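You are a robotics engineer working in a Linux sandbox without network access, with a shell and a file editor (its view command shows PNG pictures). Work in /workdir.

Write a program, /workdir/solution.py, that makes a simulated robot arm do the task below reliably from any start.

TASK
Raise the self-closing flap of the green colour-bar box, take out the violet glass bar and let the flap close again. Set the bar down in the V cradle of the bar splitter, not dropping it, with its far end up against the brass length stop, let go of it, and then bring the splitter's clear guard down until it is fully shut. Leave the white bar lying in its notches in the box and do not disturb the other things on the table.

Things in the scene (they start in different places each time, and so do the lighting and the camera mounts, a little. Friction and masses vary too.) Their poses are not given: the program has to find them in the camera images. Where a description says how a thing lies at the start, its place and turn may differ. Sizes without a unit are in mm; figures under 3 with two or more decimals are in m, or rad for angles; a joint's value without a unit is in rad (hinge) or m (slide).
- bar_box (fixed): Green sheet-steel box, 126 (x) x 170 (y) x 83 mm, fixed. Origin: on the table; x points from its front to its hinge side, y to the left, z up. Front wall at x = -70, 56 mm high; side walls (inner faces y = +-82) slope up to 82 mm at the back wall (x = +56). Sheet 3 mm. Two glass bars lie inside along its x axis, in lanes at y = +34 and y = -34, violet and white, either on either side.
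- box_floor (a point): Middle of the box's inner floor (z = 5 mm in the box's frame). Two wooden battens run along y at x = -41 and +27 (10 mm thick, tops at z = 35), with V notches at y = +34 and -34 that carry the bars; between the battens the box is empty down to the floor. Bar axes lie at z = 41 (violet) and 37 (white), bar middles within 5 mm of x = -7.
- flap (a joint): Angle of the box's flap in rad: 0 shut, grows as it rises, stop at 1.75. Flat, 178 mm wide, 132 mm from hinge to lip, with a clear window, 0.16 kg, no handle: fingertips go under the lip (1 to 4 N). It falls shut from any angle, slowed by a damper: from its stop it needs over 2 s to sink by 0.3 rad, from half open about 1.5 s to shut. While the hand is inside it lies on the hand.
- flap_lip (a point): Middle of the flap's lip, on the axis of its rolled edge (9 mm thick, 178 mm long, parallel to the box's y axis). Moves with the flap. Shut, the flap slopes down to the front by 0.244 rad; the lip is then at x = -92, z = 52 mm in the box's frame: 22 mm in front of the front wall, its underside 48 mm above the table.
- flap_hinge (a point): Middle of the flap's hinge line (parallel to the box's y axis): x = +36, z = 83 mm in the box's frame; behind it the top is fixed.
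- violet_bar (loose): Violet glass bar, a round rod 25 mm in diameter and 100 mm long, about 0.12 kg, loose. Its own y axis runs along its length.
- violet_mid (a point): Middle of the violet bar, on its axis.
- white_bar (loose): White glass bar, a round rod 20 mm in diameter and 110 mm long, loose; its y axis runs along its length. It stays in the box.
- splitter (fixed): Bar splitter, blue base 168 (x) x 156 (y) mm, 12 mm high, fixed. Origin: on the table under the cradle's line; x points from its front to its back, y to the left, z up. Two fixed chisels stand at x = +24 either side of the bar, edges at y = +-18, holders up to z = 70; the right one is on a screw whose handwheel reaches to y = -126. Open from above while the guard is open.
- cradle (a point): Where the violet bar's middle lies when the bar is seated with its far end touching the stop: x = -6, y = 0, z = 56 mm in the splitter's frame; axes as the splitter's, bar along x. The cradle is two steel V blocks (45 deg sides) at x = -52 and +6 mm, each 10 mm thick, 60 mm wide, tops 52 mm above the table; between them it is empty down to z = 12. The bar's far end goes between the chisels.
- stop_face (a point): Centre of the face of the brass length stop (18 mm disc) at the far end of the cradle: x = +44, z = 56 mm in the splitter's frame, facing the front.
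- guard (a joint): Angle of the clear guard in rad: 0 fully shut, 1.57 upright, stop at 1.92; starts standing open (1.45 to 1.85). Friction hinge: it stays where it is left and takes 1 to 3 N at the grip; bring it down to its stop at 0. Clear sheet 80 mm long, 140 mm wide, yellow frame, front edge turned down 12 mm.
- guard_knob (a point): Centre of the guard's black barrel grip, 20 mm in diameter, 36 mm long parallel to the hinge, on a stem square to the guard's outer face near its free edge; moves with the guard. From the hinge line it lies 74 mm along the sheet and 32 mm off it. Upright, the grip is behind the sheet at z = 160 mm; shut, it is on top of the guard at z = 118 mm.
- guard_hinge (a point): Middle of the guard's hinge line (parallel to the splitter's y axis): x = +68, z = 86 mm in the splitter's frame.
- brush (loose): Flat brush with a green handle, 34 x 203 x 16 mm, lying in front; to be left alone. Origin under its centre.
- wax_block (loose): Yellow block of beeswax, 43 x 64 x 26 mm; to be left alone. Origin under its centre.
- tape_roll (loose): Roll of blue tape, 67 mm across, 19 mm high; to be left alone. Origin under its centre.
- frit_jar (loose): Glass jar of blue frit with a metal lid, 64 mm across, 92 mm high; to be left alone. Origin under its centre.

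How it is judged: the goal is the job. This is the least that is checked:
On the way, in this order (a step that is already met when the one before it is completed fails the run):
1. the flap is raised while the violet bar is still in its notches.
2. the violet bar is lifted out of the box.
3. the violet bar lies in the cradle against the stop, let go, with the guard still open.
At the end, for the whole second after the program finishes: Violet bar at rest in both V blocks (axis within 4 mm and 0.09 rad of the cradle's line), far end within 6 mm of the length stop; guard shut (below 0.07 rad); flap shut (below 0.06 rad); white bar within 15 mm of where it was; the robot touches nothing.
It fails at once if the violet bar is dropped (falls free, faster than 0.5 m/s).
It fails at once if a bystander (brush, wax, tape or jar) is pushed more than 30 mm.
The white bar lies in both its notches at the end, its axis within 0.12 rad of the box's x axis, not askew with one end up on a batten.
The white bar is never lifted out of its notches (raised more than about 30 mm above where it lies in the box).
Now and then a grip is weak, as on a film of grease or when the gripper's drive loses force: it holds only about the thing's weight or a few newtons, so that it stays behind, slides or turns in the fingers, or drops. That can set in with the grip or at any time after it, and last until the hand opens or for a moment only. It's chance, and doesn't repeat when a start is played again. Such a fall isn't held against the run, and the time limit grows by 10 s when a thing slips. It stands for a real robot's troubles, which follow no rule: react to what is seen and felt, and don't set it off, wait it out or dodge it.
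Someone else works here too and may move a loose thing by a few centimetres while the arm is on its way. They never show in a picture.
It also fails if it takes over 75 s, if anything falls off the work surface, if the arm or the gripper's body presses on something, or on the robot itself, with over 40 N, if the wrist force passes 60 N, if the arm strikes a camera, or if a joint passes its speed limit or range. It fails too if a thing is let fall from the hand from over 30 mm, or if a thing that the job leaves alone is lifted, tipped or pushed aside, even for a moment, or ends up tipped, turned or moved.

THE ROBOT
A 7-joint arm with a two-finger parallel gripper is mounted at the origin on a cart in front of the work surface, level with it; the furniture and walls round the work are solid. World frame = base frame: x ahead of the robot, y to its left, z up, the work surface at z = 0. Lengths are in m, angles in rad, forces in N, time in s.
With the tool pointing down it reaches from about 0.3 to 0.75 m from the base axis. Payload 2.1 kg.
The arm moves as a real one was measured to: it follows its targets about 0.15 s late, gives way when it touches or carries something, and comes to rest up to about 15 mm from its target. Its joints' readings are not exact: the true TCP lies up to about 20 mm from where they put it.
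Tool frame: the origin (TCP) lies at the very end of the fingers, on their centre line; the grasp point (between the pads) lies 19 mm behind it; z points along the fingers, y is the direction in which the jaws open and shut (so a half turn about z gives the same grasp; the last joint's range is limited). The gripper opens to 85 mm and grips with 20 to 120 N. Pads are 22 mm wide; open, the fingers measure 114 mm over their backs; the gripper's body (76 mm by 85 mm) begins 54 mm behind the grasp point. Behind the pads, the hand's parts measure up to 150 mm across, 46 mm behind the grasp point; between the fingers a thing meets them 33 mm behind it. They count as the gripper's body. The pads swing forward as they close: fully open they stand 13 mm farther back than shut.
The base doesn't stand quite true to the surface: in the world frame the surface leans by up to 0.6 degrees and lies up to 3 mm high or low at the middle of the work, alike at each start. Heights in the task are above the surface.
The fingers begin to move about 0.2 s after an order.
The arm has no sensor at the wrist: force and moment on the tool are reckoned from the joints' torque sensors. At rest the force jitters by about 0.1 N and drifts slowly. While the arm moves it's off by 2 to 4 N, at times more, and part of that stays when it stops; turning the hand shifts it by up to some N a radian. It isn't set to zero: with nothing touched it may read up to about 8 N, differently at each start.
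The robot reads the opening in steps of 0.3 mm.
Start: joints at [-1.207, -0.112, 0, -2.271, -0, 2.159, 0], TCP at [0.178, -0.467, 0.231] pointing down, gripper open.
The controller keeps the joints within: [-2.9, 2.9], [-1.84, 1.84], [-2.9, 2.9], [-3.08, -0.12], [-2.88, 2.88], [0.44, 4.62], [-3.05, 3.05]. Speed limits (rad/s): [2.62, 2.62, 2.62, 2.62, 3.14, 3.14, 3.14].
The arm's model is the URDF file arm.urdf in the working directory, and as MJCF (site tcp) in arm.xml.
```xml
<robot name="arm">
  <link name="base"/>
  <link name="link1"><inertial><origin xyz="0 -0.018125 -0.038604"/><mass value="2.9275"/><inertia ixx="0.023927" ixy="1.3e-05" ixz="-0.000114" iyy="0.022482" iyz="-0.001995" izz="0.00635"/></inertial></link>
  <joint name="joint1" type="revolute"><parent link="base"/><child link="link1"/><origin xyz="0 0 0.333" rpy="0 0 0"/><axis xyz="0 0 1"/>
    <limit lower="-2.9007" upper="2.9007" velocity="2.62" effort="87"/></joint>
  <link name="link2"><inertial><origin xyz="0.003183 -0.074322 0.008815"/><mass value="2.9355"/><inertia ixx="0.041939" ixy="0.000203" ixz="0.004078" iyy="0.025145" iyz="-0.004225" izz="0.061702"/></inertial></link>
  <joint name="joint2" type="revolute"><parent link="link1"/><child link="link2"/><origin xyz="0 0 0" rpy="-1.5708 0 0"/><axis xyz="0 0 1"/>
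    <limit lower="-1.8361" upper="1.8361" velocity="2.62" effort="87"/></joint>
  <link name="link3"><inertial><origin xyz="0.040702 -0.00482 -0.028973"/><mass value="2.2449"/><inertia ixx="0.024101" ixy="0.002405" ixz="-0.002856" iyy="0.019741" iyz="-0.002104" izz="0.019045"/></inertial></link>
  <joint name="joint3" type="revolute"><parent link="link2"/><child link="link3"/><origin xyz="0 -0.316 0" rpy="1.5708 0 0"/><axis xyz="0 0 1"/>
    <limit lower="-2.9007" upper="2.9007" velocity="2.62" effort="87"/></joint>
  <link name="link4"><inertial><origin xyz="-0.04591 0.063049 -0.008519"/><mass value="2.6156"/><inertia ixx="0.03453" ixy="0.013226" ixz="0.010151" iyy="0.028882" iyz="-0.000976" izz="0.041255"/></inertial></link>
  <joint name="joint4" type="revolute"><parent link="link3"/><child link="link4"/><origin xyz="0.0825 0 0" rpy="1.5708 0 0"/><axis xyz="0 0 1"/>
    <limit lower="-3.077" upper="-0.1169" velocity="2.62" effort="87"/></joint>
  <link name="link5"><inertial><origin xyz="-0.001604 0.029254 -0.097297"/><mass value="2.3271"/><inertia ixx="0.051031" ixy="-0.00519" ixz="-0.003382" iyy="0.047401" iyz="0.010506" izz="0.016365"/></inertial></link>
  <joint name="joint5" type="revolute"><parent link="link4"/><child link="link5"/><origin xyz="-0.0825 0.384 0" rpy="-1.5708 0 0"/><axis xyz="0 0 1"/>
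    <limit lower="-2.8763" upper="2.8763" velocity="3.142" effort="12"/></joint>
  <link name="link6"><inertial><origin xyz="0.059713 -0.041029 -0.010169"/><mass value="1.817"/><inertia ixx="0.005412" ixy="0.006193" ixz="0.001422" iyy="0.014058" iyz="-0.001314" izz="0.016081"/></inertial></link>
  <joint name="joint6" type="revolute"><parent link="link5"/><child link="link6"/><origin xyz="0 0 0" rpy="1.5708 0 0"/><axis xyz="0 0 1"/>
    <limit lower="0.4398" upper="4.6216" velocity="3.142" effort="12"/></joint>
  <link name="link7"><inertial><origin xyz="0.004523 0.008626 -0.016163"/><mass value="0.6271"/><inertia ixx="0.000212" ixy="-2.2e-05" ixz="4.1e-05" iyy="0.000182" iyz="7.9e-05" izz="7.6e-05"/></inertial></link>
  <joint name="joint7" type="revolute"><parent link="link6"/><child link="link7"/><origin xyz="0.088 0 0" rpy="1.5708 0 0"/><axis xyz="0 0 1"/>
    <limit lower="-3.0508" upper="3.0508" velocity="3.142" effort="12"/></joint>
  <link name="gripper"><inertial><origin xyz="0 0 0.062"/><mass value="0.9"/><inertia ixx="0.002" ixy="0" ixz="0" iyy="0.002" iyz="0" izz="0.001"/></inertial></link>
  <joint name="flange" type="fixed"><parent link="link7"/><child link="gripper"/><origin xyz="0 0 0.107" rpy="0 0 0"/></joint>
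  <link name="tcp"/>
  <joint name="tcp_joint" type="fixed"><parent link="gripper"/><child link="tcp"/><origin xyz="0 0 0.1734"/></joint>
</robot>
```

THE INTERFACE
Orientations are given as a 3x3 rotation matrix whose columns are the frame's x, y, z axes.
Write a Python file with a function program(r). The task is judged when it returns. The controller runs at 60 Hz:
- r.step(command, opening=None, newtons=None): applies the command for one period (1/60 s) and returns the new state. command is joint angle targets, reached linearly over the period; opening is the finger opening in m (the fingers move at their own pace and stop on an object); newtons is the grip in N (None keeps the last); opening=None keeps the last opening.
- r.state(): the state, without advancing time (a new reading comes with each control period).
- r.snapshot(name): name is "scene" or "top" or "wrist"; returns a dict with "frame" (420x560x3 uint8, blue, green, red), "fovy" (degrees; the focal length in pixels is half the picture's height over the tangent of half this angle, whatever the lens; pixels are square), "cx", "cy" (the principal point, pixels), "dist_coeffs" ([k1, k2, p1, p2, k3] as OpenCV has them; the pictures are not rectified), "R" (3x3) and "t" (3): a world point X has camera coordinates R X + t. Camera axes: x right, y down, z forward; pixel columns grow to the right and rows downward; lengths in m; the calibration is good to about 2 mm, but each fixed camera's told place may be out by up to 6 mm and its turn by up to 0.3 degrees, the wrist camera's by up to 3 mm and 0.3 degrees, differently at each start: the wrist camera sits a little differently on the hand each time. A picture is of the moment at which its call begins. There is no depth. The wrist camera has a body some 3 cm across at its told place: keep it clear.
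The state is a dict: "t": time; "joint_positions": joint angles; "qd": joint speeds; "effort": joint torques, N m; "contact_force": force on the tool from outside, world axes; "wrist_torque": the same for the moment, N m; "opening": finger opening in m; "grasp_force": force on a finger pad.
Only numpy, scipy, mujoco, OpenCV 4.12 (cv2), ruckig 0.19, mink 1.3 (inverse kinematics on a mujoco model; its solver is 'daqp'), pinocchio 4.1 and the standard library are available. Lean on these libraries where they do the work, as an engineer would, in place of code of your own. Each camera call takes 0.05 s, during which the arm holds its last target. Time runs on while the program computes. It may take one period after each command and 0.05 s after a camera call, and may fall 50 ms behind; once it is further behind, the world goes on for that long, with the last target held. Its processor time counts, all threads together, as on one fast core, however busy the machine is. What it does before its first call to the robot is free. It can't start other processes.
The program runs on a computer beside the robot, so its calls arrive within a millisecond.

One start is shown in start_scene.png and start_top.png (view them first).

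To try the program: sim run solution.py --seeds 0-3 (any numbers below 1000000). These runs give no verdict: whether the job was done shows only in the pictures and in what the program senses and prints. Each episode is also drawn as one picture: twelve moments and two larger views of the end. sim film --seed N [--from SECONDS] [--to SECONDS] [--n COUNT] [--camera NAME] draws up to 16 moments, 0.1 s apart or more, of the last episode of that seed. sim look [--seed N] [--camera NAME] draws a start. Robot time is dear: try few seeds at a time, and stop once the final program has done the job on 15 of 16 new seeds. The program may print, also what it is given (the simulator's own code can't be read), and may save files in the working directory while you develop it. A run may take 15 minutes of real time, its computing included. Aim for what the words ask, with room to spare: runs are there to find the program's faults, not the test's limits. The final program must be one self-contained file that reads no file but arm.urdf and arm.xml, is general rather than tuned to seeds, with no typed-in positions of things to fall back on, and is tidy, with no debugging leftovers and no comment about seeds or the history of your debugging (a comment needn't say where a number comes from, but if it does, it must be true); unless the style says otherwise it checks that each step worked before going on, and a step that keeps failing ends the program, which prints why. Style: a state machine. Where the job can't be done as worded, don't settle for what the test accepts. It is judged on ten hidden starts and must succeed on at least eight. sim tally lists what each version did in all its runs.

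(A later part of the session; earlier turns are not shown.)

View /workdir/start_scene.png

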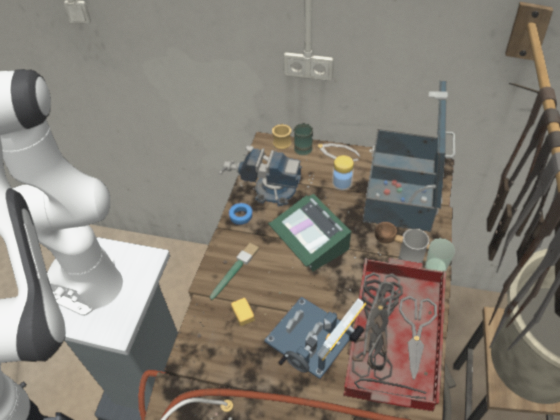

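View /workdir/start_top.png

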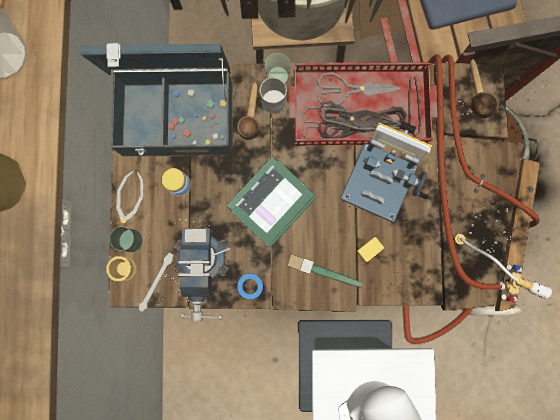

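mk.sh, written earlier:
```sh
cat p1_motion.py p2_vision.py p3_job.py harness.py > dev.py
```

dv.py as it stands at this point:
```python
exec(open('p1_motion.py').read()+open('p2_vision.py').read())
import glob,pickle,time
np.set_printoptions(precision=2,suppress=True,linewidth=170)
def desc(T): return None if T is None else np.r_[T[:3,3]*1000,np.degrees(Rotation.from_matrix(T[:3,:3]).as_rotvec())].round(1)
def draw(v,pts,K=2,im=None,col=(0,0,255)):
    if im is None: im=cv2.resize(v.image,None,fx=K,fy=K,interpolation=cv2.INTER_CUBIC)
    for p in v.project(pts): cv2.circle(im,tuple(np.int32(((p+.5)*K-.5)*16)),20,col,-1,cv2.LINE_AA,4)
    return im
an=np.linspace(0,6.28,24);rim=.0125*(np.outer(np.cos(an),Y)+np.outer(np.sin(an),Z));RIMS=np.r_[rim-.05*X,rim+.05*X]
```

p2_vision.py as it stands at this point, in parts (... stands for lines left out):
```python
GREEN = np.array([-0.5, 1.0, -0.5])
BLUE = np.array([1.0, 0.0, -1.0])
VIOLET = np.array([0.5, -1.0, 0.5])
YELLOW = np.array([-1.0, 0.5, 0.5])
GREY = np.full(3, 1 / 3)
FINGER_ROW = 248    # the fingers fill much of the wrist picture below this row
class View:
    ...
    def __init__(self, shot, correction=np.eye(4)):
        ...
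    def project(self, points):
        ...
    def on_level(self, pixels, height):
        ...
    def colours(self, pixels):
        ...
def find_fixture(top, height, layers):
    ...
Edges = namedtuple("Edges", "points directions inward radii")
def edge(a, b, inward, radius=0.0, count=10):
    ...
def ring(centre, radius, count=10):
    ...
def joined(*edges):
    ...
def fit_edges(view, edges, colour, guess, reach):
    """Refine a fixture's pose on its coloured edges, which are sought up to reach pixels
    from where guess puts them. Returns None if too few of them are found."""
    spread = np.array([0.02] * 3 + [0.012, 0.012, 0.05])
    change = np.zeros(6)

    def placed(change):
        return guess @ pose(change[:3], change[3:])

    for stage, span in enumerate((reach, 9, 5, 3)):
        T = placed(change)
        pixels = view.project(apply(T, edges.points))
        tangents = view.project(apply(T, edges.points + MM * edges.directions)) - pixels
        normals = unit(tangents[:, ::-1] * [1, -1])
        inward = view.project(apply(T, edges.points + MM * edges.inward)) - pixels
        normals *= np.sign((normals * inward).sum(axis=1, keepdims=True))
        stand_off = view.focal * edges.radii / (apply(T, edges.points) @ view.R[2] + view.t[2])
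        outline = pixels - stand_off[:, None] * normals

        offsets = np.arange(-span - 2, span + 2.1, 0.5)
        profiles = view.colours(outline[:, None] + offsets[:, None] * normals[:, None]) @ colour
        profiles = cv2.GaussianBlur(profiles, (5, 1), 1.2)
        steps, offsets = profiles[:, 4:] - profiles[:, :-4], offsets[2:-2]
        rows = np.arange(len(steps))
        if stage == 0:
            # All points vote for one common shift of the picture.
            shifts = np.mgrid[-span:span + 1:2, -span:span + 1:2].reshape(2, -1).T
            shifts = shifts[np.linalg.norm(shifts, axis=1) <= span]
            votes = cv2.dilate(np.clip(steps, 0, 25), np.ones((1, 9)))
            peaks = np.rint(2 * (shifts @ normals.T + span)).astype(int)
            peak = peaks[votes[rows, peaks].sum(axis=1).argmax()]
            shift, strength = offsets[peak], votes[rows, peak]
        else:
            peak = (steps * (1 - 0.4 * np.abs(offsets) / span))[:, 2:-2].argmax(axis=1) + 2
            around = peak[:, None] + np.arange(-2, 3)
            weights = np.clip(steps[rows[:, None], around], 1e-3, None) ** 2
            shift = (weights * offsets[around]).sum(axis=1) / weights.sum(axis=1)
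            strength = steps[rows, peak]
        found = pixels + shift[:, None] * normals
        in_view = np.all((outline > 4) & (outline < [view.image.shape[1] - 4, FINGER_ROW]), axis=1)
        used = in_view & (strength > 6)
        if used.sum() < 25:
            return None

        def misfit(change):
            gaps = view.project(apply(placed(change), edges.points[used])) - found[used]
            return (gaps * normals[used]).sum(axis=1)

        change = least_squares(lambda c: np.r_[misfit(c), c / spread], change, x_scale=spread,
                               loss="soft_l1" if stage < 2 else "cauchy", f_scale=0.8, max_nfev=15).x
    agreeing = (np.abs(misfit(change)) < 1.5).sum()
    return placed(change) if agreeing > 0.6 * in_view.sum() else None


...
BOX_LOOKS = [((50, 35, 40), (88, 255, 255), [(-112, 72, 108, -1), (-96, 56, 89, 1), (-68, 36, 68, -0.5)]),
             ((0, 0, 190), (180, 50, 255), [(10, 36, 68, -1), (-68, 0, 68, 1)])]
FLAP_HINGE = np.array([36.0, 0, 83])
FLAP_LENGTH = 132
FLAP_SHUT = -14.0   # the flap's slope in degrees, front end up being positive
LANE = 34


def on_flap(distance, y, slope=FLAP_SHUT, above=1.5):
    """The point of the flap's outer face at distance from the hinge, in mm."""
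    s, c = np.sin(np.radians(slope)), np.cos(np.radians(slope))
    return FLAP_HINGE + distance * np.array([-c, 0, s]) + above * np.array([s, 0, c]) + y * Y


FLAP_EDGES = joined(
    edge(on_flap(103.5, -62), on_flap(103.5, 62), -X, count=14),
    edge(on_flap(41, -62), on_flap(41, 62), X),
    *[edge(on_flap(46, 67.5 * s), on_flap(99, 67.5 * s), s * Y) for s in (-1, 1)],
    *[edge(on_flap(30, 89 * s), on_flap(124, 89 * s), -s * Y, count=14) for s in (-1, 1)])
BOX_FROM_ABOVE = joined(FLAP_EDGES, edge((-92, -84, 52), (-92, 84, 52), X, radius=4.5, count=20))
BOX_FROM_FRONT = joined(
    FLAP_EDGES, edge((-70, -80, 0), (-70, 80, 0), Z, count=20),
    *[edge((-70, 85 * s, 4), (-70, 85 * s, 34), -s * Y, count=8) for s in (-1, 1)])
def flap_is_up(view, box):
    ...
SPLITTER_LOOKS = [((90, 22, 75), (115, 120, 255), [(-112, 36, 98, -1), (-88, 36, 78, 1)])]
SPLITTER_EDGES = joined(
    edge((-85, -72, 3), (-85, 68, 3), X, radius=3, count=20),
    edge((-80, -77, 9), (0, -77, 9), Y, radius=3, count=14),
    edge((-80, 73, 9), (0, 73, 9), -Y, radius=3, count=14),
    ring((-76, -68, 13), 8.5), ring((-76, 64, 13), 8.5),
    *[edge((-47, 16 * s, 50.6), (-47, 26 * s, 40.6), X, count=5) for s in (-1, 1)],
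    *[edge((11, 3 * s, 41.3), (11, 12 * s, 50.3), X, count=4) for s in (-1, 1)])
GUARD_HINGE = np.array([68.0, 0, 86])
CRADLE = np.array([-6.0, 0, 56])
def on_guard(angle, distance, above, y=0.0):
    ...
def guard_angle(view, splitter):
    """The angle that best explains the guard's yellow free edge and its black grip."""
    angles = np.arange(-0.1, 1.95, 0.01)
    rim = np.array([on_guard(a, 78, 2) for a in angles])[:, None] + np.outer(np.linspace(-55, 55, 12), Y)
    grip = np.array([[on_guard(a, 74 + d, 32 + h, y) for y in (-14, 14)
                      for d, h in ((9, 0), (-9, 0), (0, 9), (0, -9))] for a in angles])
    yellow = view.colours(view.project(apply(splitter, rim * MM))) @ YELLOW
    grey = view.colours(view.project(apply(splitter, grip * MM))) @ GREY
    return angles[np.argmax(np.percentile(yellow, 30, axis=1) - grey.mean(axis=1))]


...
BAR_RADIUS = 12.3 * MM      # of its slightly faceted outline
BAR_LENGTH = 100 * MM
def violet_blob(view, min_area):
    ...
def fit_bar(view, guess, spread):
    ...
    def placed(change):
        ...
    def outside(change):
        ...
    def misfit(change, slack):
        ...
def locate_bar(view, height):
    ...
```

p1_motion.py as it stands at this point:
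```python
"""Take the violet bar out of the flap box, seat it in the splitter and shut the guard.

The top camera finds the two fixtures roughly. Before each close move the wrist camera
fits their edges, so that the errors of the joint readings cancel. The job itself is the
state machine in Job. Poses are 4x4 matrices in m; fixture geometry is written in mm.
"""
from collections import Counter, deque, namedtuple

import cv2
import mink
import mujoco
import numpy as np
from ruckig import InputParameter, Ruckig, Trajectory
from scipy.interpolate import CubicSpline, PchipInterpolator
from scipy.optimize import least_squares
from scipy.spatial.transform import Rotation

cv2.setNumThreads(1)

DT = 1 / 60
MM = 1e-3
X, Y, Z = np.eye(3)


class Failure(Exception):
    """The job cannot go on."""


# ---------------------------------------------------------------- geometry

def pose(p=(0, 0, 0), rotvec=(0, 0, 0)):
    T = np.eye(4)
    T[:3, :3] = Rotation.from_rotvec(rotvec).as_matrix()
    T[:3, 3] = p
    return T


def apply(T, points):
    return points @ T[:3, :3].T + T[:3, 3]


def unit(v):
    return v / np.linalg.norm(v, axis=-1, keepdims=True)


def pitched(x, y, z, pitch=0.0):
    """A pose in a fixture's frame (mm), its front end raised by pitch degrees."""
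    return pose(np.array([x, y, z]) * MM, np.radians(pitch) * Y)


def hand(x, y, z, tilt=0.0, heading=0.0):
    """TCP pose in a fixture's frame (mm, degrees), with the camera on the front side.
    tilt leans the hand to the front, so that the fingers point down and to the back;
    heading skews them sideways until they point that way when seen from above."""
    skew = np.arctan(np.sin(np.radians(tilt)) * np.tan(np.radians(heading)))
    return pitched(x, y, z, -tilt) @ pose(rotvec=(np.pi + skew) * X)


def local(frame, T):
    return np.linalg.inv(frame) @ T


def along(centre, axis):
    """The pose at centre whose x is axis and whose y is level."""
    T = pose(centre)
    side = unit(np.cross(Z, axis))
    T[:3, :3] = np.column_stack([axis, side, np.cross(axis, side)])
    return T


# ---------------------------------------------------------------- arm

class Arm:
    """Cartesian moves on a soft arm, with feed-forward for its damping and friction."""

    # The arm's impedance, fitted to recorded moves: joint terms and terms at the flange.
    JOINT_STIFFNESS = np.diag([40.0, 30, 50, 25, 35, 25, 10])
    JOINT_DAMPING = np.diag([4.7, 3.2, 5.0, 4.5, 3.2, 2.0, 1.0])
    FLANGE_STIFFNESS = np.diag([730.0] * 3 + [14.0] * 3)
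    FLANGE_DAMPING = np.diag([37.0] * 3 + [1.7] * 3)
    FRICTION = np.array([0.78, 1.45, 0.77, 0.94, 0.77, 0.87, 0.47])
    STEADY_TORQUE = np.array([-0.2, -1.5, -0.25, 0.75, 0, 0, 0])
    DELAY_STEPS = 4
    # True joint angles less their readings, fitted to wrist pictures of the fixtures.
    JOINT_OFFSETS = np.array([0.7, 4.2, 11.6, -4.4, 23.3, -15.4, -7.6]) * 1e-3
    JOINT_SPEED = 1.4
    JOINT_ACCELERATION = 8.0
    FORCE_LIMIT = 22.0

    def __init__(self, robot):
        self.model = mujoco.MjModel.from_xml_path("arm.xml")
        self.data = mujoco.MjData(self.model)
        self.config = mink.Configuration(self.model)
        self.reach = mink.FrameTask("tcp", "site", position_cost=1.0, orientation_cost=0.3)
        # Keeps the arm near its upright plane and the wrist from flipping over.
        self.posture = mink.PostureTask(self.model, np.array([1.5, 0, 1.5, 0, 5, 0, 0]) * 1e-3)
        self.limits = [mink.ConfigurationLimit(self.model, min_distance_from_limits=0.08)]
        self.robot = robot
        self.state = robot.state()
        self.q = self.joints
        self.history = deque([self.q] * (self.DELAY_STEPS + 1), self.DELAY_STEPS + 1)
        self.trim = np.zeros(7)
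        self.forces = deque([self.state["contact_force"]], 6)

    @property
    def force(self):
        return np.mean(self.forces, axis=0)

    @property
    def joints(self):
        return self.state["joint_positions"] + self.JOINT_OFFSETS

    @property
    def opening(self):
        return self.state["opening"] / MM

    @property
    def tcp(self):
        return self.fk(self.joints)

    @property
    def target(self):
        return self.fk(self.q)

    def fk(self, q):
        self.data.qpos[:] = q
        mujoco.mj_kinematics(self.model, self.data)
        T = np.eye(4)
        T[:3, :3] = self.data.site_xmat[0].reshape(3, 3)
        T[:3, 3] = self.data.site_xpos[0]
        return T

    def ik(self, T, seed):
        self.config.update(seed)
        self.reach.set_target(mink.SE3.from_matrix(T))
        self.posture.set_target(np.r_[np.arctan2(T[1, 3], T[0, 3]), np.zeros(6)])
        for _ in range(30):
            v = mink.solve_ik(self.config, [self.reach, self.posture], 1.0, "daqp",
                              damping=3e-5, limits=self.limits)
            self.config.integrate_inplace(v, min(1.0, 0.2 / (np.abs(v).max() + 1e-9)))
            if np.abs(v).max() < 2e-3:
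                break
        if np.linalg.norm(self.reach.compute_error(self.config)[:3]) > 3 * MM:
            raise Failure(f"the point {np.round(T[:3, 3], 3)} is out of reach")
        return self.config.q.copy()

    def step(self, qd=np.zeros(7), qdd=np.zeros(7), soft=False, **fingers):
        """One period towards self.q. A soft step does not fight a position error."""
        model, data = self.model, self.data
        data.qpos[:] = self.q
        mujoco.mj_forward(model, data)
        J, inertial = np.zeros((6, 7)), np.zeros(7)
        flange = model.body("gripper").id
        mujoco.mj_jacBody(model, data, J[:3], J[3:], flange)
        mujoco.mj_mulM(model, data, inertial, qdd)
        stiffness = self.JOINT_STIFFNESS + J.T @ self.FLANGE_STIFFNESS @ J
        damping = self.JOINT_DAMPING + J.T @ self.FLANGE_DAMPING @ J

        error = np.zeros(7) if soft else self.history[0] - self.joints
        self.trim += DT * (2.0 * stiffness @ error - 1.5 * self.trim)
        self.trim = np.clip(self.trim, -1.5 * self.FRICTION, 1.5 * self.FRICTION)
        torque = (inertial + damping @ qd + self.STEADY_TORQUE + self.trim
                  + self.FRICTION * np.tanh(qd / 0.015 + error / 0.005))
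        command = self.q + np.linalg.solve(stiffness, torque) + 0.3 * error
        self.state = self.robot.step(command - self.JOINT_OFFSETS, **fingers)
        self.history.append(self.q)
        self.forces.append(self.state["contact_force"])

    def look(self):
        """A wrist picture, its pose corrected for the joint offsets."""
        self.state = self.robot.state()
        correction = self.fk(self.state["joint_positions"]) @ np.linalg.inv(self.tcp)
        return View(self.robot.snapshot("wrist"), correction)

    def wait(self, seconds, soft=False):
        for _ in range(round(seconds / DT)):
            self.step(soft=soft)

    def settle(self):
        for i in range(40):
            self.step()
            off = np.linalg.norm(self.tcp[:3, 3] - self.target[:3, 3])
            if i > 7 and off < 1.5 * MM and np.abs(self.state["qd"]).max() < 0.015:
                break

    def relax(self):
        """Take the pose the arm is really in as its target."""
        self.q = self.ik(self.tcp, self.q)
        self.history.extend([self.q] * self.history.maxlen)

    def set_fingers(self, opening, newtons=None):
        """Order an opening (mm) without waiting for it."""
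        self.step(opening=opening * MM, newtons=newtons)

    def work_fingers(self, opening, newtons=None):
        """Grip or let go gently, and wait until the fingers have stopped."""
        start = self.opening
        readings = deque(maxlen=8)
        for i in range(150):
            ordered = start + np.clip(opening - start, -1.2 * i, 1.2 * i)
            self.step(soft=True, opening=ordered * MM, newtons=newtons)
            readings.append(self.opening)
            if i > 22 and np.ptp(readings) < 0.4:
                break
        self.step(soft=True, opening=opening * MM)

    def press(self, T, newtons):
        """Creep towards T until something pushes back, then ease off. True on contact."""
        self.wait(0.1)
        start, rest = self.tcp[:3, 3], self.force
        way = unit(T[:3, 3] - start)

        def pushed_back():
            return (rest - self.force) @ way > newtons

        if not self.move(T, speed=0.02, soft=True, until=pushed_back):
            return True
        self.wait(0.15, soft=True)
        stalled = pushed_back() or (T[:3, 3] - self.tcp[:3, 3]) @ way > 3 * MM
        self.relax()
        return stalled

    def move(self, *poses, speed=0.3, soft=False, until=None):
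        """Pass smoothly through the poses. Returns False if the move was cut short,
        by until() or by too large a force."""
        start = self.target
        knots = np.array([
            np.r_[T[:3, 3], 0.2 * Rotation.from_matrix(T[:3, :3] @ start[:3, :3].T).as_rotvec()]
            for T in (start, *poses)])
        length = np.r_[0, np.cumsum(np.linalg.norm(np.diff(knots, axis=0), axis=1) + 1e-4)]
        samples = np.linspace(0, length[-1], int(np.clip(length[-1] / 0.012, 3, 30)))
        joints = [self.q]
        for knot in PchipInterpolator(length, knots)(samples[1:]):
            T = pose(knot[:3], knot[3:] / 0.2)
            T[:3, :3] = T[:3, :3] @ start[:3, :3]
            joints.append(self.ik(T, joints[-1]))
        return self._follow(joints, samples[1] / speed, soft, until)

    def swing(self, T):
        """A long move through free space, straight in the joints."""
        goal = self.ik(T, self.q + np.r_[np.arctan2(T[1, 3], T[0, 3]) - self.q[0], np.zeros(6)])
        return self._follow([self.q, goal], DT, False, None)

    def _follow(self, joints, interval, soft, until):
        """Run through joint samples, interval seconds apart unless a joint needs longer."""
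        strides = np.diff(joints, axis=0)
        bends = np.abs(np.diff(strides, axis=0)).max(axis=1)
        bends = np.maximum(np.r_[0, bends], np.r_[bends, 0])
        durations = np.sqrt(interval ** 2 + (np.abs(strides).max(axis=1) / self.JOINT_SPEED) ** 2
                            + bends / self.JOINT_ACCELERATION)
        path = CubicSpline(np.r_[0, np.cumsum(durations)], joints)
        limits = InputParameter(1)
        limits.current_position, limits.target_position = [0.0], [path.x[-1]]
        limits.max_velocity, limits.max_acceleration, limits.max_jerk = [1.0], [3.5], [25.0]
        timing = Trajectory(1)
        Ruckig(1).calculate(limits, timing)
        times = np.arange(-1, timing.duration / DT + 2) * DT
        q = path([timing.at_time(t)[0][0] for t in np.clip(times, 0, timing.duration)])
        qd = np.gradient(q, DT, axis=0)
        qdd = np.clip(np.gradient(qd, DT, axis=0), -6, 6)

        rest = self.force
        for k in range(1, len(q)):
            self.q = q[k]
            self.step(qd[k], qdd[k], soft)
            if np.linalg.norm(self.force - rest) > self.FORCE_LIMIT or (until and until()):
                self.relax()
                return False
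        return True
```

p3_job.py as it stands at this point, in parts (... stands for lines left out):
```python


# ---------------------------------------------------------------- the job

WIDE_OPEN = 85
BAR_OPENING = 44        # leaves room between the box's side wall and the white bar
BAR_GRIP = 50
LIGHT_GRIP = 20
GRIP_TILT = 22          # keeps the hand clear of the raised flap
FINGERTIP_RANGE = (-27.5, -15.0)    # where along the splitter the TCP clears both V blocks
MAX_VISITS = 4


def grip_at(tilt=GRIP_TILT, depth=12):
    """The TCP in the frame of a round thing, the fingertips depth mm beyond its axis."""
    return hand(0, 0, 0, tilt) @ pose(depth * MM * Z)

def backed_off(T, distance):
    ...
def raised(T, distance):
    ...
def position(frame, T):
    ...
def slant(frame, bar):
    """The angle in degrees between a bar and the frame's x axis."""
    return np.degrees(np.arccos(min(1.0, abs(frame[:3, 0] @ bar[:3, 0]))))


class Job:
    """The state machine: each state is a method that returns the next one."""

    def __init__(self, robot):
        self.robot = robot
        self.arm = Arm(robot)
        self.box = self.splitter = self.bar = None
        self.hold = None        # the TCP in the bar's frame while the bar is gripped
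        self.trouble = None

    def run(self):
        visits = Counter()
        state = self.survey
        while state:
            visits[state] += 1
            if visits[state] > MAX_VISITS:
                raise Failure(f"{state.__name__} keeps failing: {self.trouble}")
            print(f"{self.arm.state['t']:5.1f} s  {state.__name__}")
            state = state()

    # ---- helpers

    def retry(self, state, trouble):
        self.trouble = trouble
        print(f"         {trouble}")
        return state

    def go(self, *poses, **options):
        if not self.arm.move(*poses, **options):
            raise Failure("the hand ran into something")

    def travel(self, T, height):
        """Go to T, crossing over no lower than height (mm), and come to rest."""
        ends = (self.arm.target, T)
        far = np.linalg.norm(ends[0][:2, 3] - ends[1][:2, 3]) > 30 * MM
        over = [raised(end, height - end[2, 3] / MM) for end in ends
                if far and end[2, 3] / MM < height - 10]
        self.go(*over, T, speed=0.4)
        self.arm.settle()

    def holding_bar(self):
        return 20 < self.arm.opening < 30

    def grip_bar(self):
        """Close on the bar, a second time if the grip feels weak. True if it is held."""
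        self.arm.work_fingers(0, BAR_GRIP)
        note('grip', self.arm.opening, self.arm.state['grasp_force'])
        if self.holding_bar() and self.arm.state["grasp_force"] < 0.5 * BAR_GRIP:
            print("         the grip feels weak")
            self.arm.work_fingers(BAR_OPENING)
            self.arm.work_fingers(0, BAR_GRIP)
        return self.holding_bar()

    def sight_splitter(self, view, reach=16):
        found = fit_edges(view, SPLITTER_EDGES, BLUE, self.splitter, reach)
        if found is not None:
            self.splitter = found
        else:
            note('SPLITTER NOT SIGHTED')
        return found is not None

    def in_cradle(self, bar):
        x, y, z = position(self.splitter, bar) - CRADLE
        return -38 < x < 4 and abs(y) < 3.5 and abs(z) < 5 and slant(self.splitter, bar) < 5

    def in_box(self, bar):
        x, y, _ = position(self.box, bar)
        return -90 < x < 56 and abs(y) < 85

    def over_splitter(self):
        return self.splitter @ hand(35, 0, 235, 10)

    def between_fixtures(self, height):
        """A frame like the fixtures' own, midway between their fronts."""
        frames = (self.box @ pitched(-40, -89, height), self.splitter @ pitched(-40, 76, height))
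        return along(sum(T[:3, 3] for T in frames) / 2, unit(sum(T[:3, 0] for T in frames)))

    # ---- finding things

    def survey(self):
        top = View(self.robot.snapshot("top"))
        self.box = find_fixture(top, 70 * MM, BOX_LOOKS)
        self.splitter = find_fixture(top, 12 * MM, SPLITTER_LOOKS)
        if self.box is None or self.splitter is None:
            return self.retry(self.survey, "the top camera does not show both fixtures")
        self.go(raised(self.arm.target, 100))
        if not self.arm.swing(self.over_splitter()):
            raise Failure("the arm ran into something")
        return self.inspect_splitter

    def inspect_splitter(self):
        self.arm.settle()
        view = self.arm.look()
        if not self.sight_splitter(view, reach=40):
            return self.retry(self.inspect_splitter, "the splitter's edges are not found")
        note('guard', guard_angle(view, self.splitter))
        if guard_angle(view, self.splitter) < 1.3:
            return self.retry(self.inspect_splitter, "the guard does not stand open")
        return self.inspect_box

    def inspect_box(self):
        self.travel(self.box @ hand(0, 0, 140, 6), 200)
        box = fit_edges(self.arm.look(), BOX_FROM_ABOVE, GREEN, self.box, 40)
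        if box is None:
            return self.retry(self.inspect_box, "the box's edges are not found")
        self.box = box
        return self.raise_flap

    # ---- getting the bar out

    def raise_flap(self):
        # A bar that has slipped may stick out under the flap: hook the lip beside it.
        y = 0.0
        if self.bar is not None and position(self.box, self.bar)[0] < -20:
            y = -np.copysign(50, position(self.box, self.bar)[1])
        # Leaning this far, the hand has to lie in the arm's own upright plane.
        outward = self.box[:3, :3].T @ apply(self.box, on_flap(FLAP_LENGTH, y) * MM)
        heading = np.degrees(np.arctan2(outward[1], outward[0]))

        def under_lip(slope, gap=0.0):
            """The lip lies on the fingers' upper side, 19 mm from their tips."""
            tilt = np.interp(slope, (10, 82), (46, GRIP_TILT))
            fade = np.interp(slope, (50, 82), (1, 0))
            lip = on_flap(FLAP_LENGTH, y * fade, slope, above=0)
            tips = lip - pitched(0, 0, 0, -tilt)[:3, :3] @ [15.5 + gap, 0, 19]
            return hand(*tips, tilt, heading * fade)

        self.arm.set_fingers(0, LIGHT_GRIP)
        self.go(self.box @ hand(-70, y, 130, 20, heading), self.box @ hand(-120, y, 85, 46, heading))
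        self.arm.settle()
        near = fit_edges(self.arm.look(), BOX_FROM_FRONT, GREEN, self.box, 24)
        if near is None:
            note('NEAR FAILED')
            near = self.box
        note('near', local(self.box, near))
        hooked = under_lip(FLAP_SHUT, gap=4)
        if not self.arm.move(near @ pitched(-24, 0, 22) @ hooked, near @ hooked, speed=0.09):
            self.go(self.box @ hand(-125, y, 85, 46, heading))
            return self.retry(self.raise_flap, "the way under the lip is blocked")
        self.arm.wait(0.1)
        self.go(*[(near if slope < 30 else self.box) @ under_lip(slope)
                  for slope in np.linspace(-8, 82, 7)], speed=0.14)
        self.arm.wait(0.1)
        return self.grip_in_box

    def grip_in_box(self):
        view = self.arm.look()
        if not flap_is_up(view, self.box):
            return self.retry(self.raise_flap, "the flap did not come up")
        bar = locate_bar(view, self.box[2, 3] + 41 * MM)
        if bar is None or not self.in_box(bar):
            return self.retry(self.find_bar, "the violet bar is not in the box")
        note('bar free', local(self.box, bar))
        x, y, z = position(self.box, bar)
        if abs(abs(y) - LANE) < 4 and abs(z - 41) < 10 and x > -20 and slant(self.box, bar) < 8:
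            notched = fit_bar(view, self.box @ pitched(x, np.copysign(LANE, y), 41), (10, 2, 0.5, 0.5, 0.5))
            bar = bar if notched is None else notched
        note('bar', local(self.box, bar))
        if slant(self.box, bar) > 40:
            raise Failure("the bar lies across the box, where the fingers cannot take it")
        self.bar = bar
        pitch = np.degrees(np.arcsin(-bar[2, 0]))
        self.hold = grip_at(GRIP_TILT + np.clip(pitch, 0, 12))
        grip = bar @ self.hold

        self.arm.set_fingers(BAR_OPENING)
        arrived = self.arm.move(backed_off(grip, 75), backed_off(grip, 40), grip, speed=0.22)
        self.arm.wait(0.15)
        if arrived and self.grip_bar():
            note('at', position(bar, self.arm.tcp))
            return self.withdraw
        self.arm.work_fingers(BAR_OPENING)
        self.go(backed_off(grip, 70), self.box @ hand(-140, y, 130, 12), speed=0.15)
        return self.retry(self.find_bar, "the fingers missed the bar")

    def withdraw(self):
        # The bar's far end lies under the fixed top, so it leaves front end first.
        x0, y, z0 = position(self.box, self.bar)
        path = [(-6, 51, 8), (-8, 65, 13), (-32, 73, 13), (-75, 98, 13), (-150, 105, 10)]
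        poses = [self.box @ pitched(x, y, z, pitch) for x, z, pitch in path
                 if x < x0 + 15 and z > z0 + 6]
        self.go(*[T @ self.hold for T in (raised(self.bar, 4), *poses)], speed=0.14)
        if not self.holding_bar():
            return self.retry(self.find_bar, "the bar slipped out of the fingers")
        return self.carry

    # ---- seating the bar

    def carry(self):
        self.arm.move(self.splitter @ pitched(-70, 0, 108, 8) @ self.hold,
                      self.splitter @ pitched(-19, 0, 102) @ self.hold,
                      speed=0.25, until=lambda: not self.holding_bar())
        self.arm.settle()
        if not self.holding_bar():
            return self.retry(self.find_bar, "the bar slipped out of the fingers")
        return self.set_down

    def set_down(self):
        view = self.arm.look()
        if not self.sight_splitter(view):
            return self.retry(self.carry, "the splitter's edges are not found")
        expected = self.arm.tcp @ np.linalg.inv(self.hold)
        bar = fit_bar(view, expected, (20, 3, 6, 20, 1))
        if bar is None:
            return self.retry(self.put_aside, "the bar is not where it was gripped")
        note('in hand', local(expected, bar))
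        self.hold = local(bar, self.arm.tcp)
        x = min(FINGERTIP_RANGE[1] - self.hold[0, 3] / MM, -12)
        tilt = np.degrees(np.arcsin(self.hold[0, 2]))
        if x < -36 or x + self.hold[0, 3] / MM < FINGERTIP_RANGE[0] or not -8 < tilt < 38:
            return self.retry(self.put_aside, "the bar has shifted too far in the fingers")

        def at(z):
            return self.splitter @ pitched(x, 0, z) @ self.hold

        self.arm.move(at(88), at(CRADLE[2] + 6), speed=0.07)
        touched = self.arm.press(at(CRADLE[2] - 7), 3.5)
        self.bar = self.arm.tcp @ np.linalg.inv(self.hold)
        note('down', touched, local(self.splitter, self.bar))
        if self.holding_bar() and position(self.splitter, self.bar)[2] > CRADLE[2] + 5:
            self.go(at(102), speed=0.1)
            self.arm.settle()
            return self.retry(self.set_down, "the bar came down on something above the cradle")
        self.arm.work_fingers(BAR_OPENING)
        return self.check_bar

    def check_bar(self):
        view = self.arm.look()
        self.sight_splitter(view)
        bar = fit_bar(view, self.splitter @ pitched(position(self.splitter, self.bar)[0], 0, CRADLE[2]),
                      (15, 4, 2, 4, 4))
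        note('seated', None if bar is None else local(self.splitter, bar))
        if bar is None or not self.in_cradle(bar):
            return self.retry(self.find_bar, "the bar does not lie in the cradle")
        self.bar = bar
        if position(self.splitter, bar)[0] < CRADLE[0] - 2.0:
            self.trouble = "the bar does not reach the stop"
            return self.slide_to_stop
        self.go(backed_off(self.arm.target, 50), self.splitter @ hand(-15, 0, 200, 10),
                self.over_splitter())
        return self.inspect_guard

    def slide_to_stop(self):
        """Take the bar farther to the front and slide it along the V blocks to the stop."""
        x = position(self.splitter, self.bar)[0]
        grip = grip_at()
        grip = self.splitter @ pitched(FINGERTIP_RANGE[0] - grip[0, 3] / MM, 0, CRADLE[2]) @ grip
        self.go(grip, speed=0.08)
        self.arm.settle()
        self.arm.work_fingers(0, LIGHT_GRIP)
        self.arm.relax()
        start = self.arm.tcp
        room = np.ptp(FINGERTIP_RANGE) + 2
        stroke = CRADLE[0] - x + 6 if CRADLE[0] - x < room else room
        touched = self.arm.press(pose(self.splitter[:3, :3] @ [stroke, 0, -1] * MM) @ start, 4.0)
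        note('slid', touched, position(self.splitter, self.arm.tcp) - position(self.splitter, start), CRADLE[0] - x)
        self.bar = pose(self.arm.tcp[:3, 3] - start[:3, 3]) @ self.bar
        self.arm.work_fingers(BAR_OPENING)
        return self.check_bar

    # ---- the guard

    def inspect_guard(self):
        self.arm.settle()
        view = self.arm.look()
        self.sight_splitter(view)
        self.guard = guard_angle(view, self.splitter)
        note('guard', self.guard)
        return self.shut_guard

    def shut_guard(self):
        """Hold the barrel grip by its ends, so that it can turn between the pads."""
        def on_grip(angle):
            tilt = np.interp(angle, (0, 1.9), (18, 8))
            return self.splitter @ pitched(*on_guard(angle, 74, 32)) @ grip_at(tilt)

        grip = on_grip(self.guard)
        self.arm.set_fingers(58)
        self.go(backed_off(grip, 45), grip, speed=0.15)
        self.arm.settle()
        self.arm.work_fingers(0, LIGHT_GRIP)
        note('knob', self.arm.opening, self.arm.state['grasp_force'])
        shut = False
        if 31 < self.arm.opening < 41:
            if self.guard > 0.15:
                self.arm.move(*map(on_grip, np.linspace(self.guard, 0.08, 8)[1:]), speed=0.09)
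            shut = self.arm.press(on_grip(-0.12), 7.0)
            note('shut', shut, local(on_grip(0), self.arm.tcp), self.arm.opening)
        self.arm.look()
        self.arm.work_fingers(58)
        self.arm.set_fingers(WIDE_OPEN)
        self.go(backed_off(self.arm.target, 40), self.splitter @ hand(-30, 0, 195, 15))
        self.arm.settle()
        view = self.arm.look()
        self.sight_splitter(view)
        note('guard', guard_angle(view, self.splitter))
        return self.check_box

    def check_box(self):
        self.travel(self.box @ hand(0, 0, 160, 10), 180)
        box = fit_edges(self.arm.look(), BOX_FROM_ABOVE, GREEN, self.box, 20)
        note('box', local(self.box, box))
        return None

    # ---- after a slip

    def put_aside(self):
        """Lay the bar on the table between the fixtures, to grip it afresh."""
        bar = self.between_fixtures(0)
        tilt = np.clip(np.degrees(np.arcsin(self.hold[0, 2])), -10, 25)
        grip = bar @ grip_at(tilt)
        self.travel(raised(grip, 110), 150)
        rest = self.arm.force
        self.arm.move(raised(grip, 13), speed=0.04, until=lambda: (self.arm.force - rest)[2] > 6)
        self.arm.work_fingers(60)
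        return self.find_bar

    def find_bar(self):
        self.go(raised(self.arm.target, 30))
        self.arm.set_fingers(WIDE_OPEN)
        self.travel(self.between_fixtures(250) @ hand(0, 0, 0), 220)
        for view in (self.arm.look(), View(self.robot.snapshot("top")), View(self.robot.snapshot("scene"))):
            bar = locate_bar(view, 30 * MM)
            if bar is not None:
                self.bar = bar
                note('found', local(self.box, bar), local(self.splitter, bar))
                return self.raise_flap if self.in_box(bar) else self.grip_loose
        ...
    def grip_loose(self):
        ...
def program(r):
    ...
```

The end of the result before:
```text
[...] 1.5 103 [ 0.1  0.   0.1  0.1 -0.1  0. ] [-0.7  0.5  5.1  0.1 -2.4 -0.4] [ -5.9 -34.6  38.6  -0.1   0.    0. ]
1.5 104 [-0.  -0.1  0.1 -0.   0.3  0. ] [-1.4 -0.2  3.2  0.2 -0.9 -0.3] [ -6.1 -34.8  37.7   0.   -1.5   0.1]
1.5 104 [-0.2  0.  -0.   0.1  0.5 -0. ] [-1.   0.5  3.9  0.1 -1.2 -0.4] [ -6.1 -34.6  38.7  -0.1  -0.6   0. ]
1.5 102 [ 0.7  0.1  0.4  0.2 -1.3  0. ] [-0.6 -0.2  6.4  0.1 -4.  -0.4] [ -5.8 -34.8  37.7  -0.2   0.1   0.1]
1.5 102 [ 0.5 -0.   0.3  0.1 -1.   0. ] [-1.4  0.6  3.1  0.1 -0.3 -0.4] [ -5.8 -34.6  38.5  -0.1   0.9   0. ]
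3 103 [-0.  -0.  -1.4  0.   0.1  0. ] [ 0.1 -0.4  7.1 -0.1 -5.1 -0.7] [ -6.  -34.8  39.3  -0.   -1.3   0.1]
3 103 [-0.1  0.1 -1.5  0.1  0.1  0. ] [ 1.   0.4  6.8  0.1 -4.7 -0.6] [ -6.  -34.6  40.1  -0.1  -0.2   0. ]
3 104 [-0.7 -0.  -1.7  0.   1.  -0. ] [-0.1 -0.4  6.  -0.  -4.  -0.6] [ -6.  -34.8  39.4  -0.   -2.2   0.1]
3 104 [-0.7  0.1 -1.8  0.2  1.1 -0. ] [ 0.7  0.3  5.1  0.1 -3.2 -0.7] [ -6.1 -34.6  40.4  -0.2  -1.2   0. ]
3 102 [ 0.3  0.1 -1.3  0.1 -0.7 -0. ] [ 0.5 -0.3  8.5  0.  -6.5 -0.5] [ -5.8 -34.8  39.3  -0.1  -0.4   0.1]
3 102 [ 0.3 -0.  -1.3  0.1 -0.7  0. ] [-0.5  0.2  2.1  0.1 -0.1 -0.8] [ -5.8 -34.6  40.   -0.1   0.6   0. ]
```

```bash
cd /workdir; python3 - <<'E'
s=open('p2_vision.py').read()
s=s.replace("above=1.5):","above=0.8):").replace("103.5","104").replace("on_flap(41, -62), on_flap(41, 62)","on_flap(41.5, -62), on_flap(41.5, 62)")
s=s.replace("[0.012, 0.012, 0.05]","[0.005, 0.005, 0.05]").replace("on_guard(a, 78, 2)","on_guard(a, 78, 3.5)").replace("- grey.mean(axis=1))","- 2 * grey.mean(axis=1))")
open('p2_vision.py','w').write(s)
s=open('p1_motion.py').read()
a=s.index("    def press(");b=s.index("    def move(")
s=s[:a]+'''    def press(self, T, newtons, speed=0.02):
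        """Creep towards T until something pushes back, then ease off. True on contact."""
        self.wait(0.1)
        rest = self.force
        way = unit(T[:3, 3] - self.tcp[:3, 3])

        def pushed_back():
            return (rest - self.force) @ way > newtons

        touched = not self.move(T, speed=speed, until=pushed_back)
        for _ in range(15):
            touched = touched or pushed_back()
            if touched:
                break
            self.step()
        self.relax()
        return touched

'''+s[b:]
s=s.replace("speed=0.3, soft=False, until=None","speed=0.3, until=None").replace("samples[1] / speed, soft, until)","samples[1] / speed, until)").replace("DT, False, None)","DT)").replace("interval, soft, until):","interval, until=None):").replace("self.step(qd[k], qdd[k], soft)","self.step(qd[k], qdd[k])")
s=s.replace("""seconds, soft=False):
        for _ in range(round(seconds / DT)):
            self.step(soft=soft)""","""seconds):
        for _ in range(round(seconds / DT)):
            self.step()""")
s=s.replace("""        self.history.extend([self.q] * self.history.maxlen)
""","""        self.history.extend([self.q] * self.history.maxlen)
        self.trim[:] = 0
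""")
open('p1_motion.py','w').write(s)

s=open('p3_job.py').read()
s=s.replace("""        self.go(*[T @ self.hold for T in (raised(self.bar, 4), *poses)], speed=0.14)
""","""        if not self.arm.move(*[T @ self.hold for T in (raised(self.bar, 4), *poses)], speed=0.14):
            self.arm.wait(0.3)
            self.bar = self.held_bar()
            return self.retry(self.withdraw, "the hand caught on the way out of the box")
""")
s=s.replace("""        poses = [self.box @ pitched(x, y, z, pitch) for x, z, pitch in path
                 if x < x0 + 15 and z > z0 + 6]
""","""        ahead = [(x, z, pitch) for x, z, pitch in path if x < x0 + 15 and z > z0 + 6] or path[-1:]
        poses = [self.box @ pitched(x, y, z, pitch) for x, z, pitch in ahead]
""")
s=s.replace("self.arm.tcp @ np.linalg.inv(self.hold)","self.held_bar()")
s=s.replace('''    def grip_bar(self):''','''    def held_bar(self):
        return self.arm.tcp @ np.linalg.inv(self.hold)

    def grip_bar(self):''')
s=s.replace("(15, 4, 2, 4, 4))","(15, 4, 0.5, 4, 4))").replace("CRADLE[0] - 2.0","CRADLE[0] - 1.5")
a=s.index("    def slide_to_stop");b=s.index("    # ---- the guard")
s=s[:a]+'''    def slide_to_stop(self):
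        """Take the bar nearer its front end and move it up to the stop. It is carried just
        clear of the V blocks, in which it would wedge if it were dragged."""
        gap = CRADLE[0] - position(self.splitter, self.bar)[0]
        grip = grip_at()
        self.go(self.splitter @ pitched(FINGERTIP_RANGE[0] - grip[0, 3] / MM, 0, CRADLE[2]) @ grip,
                speed=0.08)
        self.arm.wait(0.15)
        self.arm.work_fingers(0, LIGHT_GRIP)
        self.arm.relax()
        start = self.arm.tcp

        def moved(x, z):
            return pose(self.splitter[:3, :3] @ [x, 0, z] * MM) @ start

        room = np.ptp(FINGERTIP_RANGE) + 3
        self.arm.move(moved(0, 2.5), speed=0.02)
        touched = self.arm.press(moved(gap + 4 if gap < room else room, 2.5), 5.0)
        advance = (position(self.splitter, self.arm.tcp) - position(self.splitter, start))[0]
        self.arm.move(moved(advance, 0.5), speed=0.02)
        note('slid', touched, advance, position(self.splitter, self.arm.tcp) - position(self.splitter, start), gap)
        self.bar = self.bar @ pitched(advance, 0, 0)
        self.arm.work_fingers(BAR_OPENING)
        return self.check_bar

'''+s[b:]
a=s.index("    def inspect_guard");b=s.index("    # ---- after a slip")
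s=s[:a]+'''    def shut_guard(self):
        """Hold the barrel grip by its ends, so that it can turn between the pads."""
        def on_grip(angle):
            tilt = np.interp(angle, (0, 1.9), (18, 8))
            return self.splitter @ pitched(*on_guard(angle, 74, 32)) @ grip_at(tilt)

        self.arm.set_fingers(WIDE_OPEN)
        self.travel(self.over_splitter(), 200)
        view = self.arm.look()
        self.sight_splitter(view)
        angle = guard_angle(view, self.splitter)
        note('guard', angle)
        self.arm.set_fingers(KNOB_OPENING)
        arrived = self.arm.move(backed_off(on_grip(angle), 45), on_grip(angle), speed=0.15)
        self.arm.settle()
        self.arm.work_fingers(0, LIGHT_GRIP)
        note('knob', self.arm.opening, self.arm.state['grasp_force'])
        felt_stop = False
        if arrived and 31 < self.arm.opening < 41:
            if angle > 0.2:
                self.arm.move(*map(on_grip, np.linspace(angle, 0.12, 8)[1:]), speed=0.09)
            felt_stop = self.arm.press(on_grip(-0.1), 6.0)
            felt_stop &= position(on_grip(0), self.arm.tcp)[2] > -4.5
            note('shut', felt_stop, local(on_grip(0), self.arm.tcp), self.arm.opening)
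        self.arm.work_fingers(KNOB_OPENING)
        self.go(backed_off(self.arm.target, 45))
        return self.check_guard if felt_stop else self.retry(self.shut_guard, "the guard's stop was not felt")

    def check_guard(self):
        self.arm.set_fingers(WIDE_OPEN)
        self.travel(self.splitter @ hand(-40, 0, 190, 12), 180)
        view = self.arm.look()
        self.sight_splitter(view)
        note('guard', guard_angle(view, self.splitter))
        if guard_angle(view, self.splitter) > 0.055:
            return self.retry(self.shut_guard, "the guard is not fully shut")
        bar = fit_bar(view, self.splitter @ pitched(*CRADLE), (15, 4, 0.5, 4, 4))
        note('final bar', None if bar is None else local(self.splitter, bar))
        if bar is None or not self.in_cradle(bar) or position(self.splitter, bar)[0] < CRADLE[0] - 5:
            raise Failure("the bar no longer lies against the stop under the shut guard")
        return self.check_flap

    def check_flap(self):
        self.travel(self.box @ hand(0, 0, 160, 6), 190)
        box = fit_edges(self.arm.look(), BOX_FROM_ABOVE, GREEN, self.box, 16)
        lip = pitched(*on_flap(FLAP_LENGTH, 0))
        note('box', None if box is None else position(self.box @ lip, box @ lip))
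        if box is None or np.linalg.norm(position(self.box @ lip, box @ lip)) > 4:
            return self.retry(self.check_flap, "the flap has not fallen shut")
        return None

'''+s[b:]
s=s.replace("""        self.go(backed_off(self.arm.target, 50), self.splitter @ hand(-15, 0, 200, 10),
                self.over_splitter())
        return self.inspect_guard""","""        self.go(backed_off(self.arm.target, 35), self.splitter @ hand(-20, 0, 125, 8),
                self.splitter @ hand(-10, 0, 200, 8), self.over_splitter())
        return self.shut_guard""")
s=s.replace("BAR_GRIP = 50","KNOB_OPENING = 58\nBAR_GRIP = 50").replace("MAX_VISITS = 4","MAX_VISITS = 5")
s=s.replace("felt_stop &= position(on_grip(0), self.arm.tcp)[2] > -4.5","felt_stop &= position(on_grip(0), self.arm.tcp)[2] > -6")
open('p3_job.py','w').write(s)
E
sh mk.sh; sim run dev.py --seeds 1-4
```

```text
seed 1: ran (67.89 s, 0.33 s of it while the program computed)
  peaks (forces smoothed over 0.04 s; joint_speed as a share of its limit): {'wrist_N': 14.19, 'joint_speed': 0.54}
  printed:
      0.0 s  survey
      2.5 s  inspect_splitter
                guard 1.68
      2.6 s  inspect_box
      5.0 s  raise_flap
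                near [-1.9  0.5  2.2  0.  -0.1 -0.4]
     12.6 s  grip_in_box
                bar free [ -6.3 -34.6  37.9  -0.   -0.5   0. ]
                bar [ -7.1 -34.3  40.9   0.    0.   -0. ]
                grip 23.21 49.05
                at [  5.47   1.41 -12.17]
     15.0 s  withdraw
     17.3 s  carry
     20.8 s  set_down
                in hand [-0.1 -1.2 -0.3 -0.   0.1 -0. ]
                down True [-20.    0.5  55.5   0.1  -0.   -0. ]
     23.3 s  check_bar
                seated [-20.    0.3  55.8  -0.    0.6  -0. ]
     23.3 s  slide_to_stop
                slid True 7.15 [7.39 0.04 2.29] 14.02
     27.4 s  check_bar
                seated [-15.9   0.3  55.9   0.    0.6  -0. ]
     27.4 s  slide_to_stop
                slid True 0.43 [0.4  0.05 2.24] 9.94
     31.0 s  check_bar
                seated [-15.7   0.3  55.9   0.    0.7  -0. ]
     31.0 s  slide_to_stop
                slid True 10.2 [ 9.32 -0.12  0.15] 9.73
     35.1 s  check_bar
                seated [-6.4  0.3 55.9  0.   1.   0.1]
     37.3 s  shut_guard
                guard 1.69
                knob 35.49 21.77
                shut False [-3.6 -1.5  1.   0.2  0.1 -0.2] 35.49
             the guard's stop was not felt
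     45.2 s  shut_guard
                guard 1.05
                knob 0.0 0.0
             the guard's stop was not felt
     51.3 s  shut_guard
                guard 1.04
                knob 0.0 0.0
             the guard's stop was not felt
     56.3 s  shut_guard
                guard 1.06
                knob 0.0 0.0
             the guard's stop was not felt
     61.4 s  shut_guard
                guard 1.05
                knob 0.0 0.0
             the guard's stop was not felt
    Traceback (most recent call last):
      File "/workdir/dev.py", line 981, in program
        try: rec.job.run();print('done',r.state()['t'])
             ~~~~~~~~~~~^^
      File "/workdir/dev.py", line 599, in run
        raise Failure(f"{state.__name__} keeps failing: {self.trouble}")
    program.Failure: shut_guard keeps failing: the guard's stop was not felt
    
    data/r_24264881.pkl
seed 2: ran (41.71 s, 0.34 s of it while the program computed)
  peaks (forces smoothed over 0.04 s; joint_speed as a share of its limit): {'wrist_N': 18.81, 'joint_speed': 0.55}
  printed:
      0.0 s  survey
      2.5 s  inspect_splitter
                guard 1.81
      2.6 s  inspect_box
      4.8 s  raise_flap
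                near [-1.  -1.   2.1  0.  -0.  -0.7]
     11.3 s  grip_in_box
                bar free [ -8.  -34.3  37.1  -0.1  -0.9   0.3]
                bar [ -8.9 -33.9  40.9   0.    0.    0. ]
                grip 23.21 49.02
                at [  5.42  -1.98 -11.72]
     13.7 s  withdraw
     16.0 s  carry
     19.3 s  set_down
                in hand [ 0.   1.5 -1.   0.   0.2  0.2]
                down True [-20.2   0.   55.3  -0.    0.1   0.1]
     21.9 s  check_bar
                seated [-20.4   0.   55.8   0.    0.9   0.1]
     21.9 s  slide_to_stop
                slid True 14.68 [13.87  0.03  0.17] 14.36
     26.4 s  check_bar
                seated [-6.2  0.1 55.8 -0.   1.   0.1]
     29.7 s  shut_guard
                guard 1.82
                knob 35.49 21.87
                shut True [-2.2  1.7 -0.1  0.  -0.2  0. ] 35.49
     37.3 s  check_guard
                guard 0.02
                final bar [-6.3  0.3 56.   0.  -0.3 -0.3]
     38.2 s  check_flap
                box [0.16 0.04 0.  ]
    done 40.35
    data/r_24215665.pkl
seed 3: ran (63.83 s, 0.29 s of it while the program computed)
  peaks (forces smoothed over 0.04 s; joint_speed as a share of its limit): {'wrist_N': 15.55, 'joint_speed': 0.57}
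  printed:
      0.0 s  survey
      2.5 s  inspect_splitter
                guard 1.79
      2.6 s  inspect_box
      4.8 s  raise_flap
                near [-1.4  0.3  0.5  0.1 -0.1 -0.3]
     13.9 s  grip_in_box
                bar free [ -4.2 -34.8  35.   -0.   -1.6   0.2]
                bar [ -5.5 -34.1  40.9   0.    0.    0. ]
                grip 23.21 48.9
                at [  5.19  -0.64 -11.79]
     16.5 s  withdraw
     18.9 s  carry
     22.7 s  set_down
                in hand [-0.1  1.  -1.7 -0.   0.   0.1]
                down True [-20.    0.6  55.6   0.2  -0.   -0.1]
     25.2 s  check_bar
                seated [-19.9   0.3  55.9  -0.    0.5   0. ]
     25.2 s  slide_to_stop
                slid True 14.32 [13.56  0.    0.17] 13.93
     29.8 s  check_bar
                seated [-6.2  0.3 55.9 -0.   0.7  0. ]
     32.6 s  shut_guard
                guard 1.8
                knob 35.49 21.73
                shut False [-3.8  0.4  1.9  0.1 -0.1  0.1] 35.49
             the guard's stop was not felt
     40.8 s  shut_guard
                guard 1.07
                knob 0.0 0.0
             the guard's stop was not felt
     47.0 s  shut_guard
                guard 1.07
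                knob 0.0 0.0
             the guard's stop was not felt
     52.2 s  shut_guard
                guard 1.07
                knob 0.0 0.0
             the guard's stop was not felt
     57.3 s  shut_guard
                guard 1.07
                knob 0.0 0.0
             the guard's stop was not felt
    Traceback (most recent call last):
      File "/workdir/dev.py", line 981, in program
        try: rec.job.run();print('done',r.state()['t'])
             ~~~~~~~~~~~^^
      File "/workdir/dev.py", line 599, in run
        raise Failure(f"{state.__name__} keeps failing: {self.trouble}")
    program.Failure: shut_guard keeps failing: the guard's stop was not felt
    
    data/r_24245935.pkl
seed 4: ran (22.39 s, 0.26 s of it while the program computed)
  peaks (forces smoothed over 0.04 s; joint_speed as a share of its limit): {'wrist_N': 24.48, 'joint_speed': 0.53}
  printed:
      0.0 s  survey
      2.5 s  inspect_splitter
                guard 1.92
      2.6 s  inspect_box
      4.7 s  raise_flap
                near [ 0.7 -0.9  1.2  0.1 -0.  -0.5]
     11.4 s  grip_in_box
                bar free [ -2.  -34.8  36.1  -0.1  -1.2   0. ]
                bar [ -3.3 -34.3  40.9   0.    0.   -0. ]
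                grip 23.48 48.8
                at [  5.41  -0.67 -11.98]
     13.7 s  withdraw
     16.1 s  carry
     19.0 s  set_down
                in hand [-7.4  1.6 12.4  0.  -5.8  0.3]
                down True [-24.7   1.1  70.4   0.4  -0.2  -0. ]
    Traceback (most recent call last):
      File "/workdir/dev.py", line 981, in program
        try: rec.job.run();print('done',r.state()['t'])
             ~~~~~~~~~~~^^
      File "/workdir/dev.py", line 601, in run
        state = state()
      File "/workdir/dev.py", line 809, in set_down
        self.go(at(102), speed=0.1)
        ~~~~~~~^^^^^^^^^^^^^^^^^^^^
      File "/workdir/dev.py", line 612, in go
        raise Failure("the hand ran into something")
    program.Failure: the hand ran into something
    
    data/r_24184503.pkl
seed 1 drawn, picture: /workdir/pics/film_17_1.png
seed 2 drawn, picture: /workdir/pics/film_17_2.png
seed 3 drawn, picture: /workdir/pics/film_17_3.png
seed 4 drawn, picture: /workdir/pics/film_17_4.png
4 run
```

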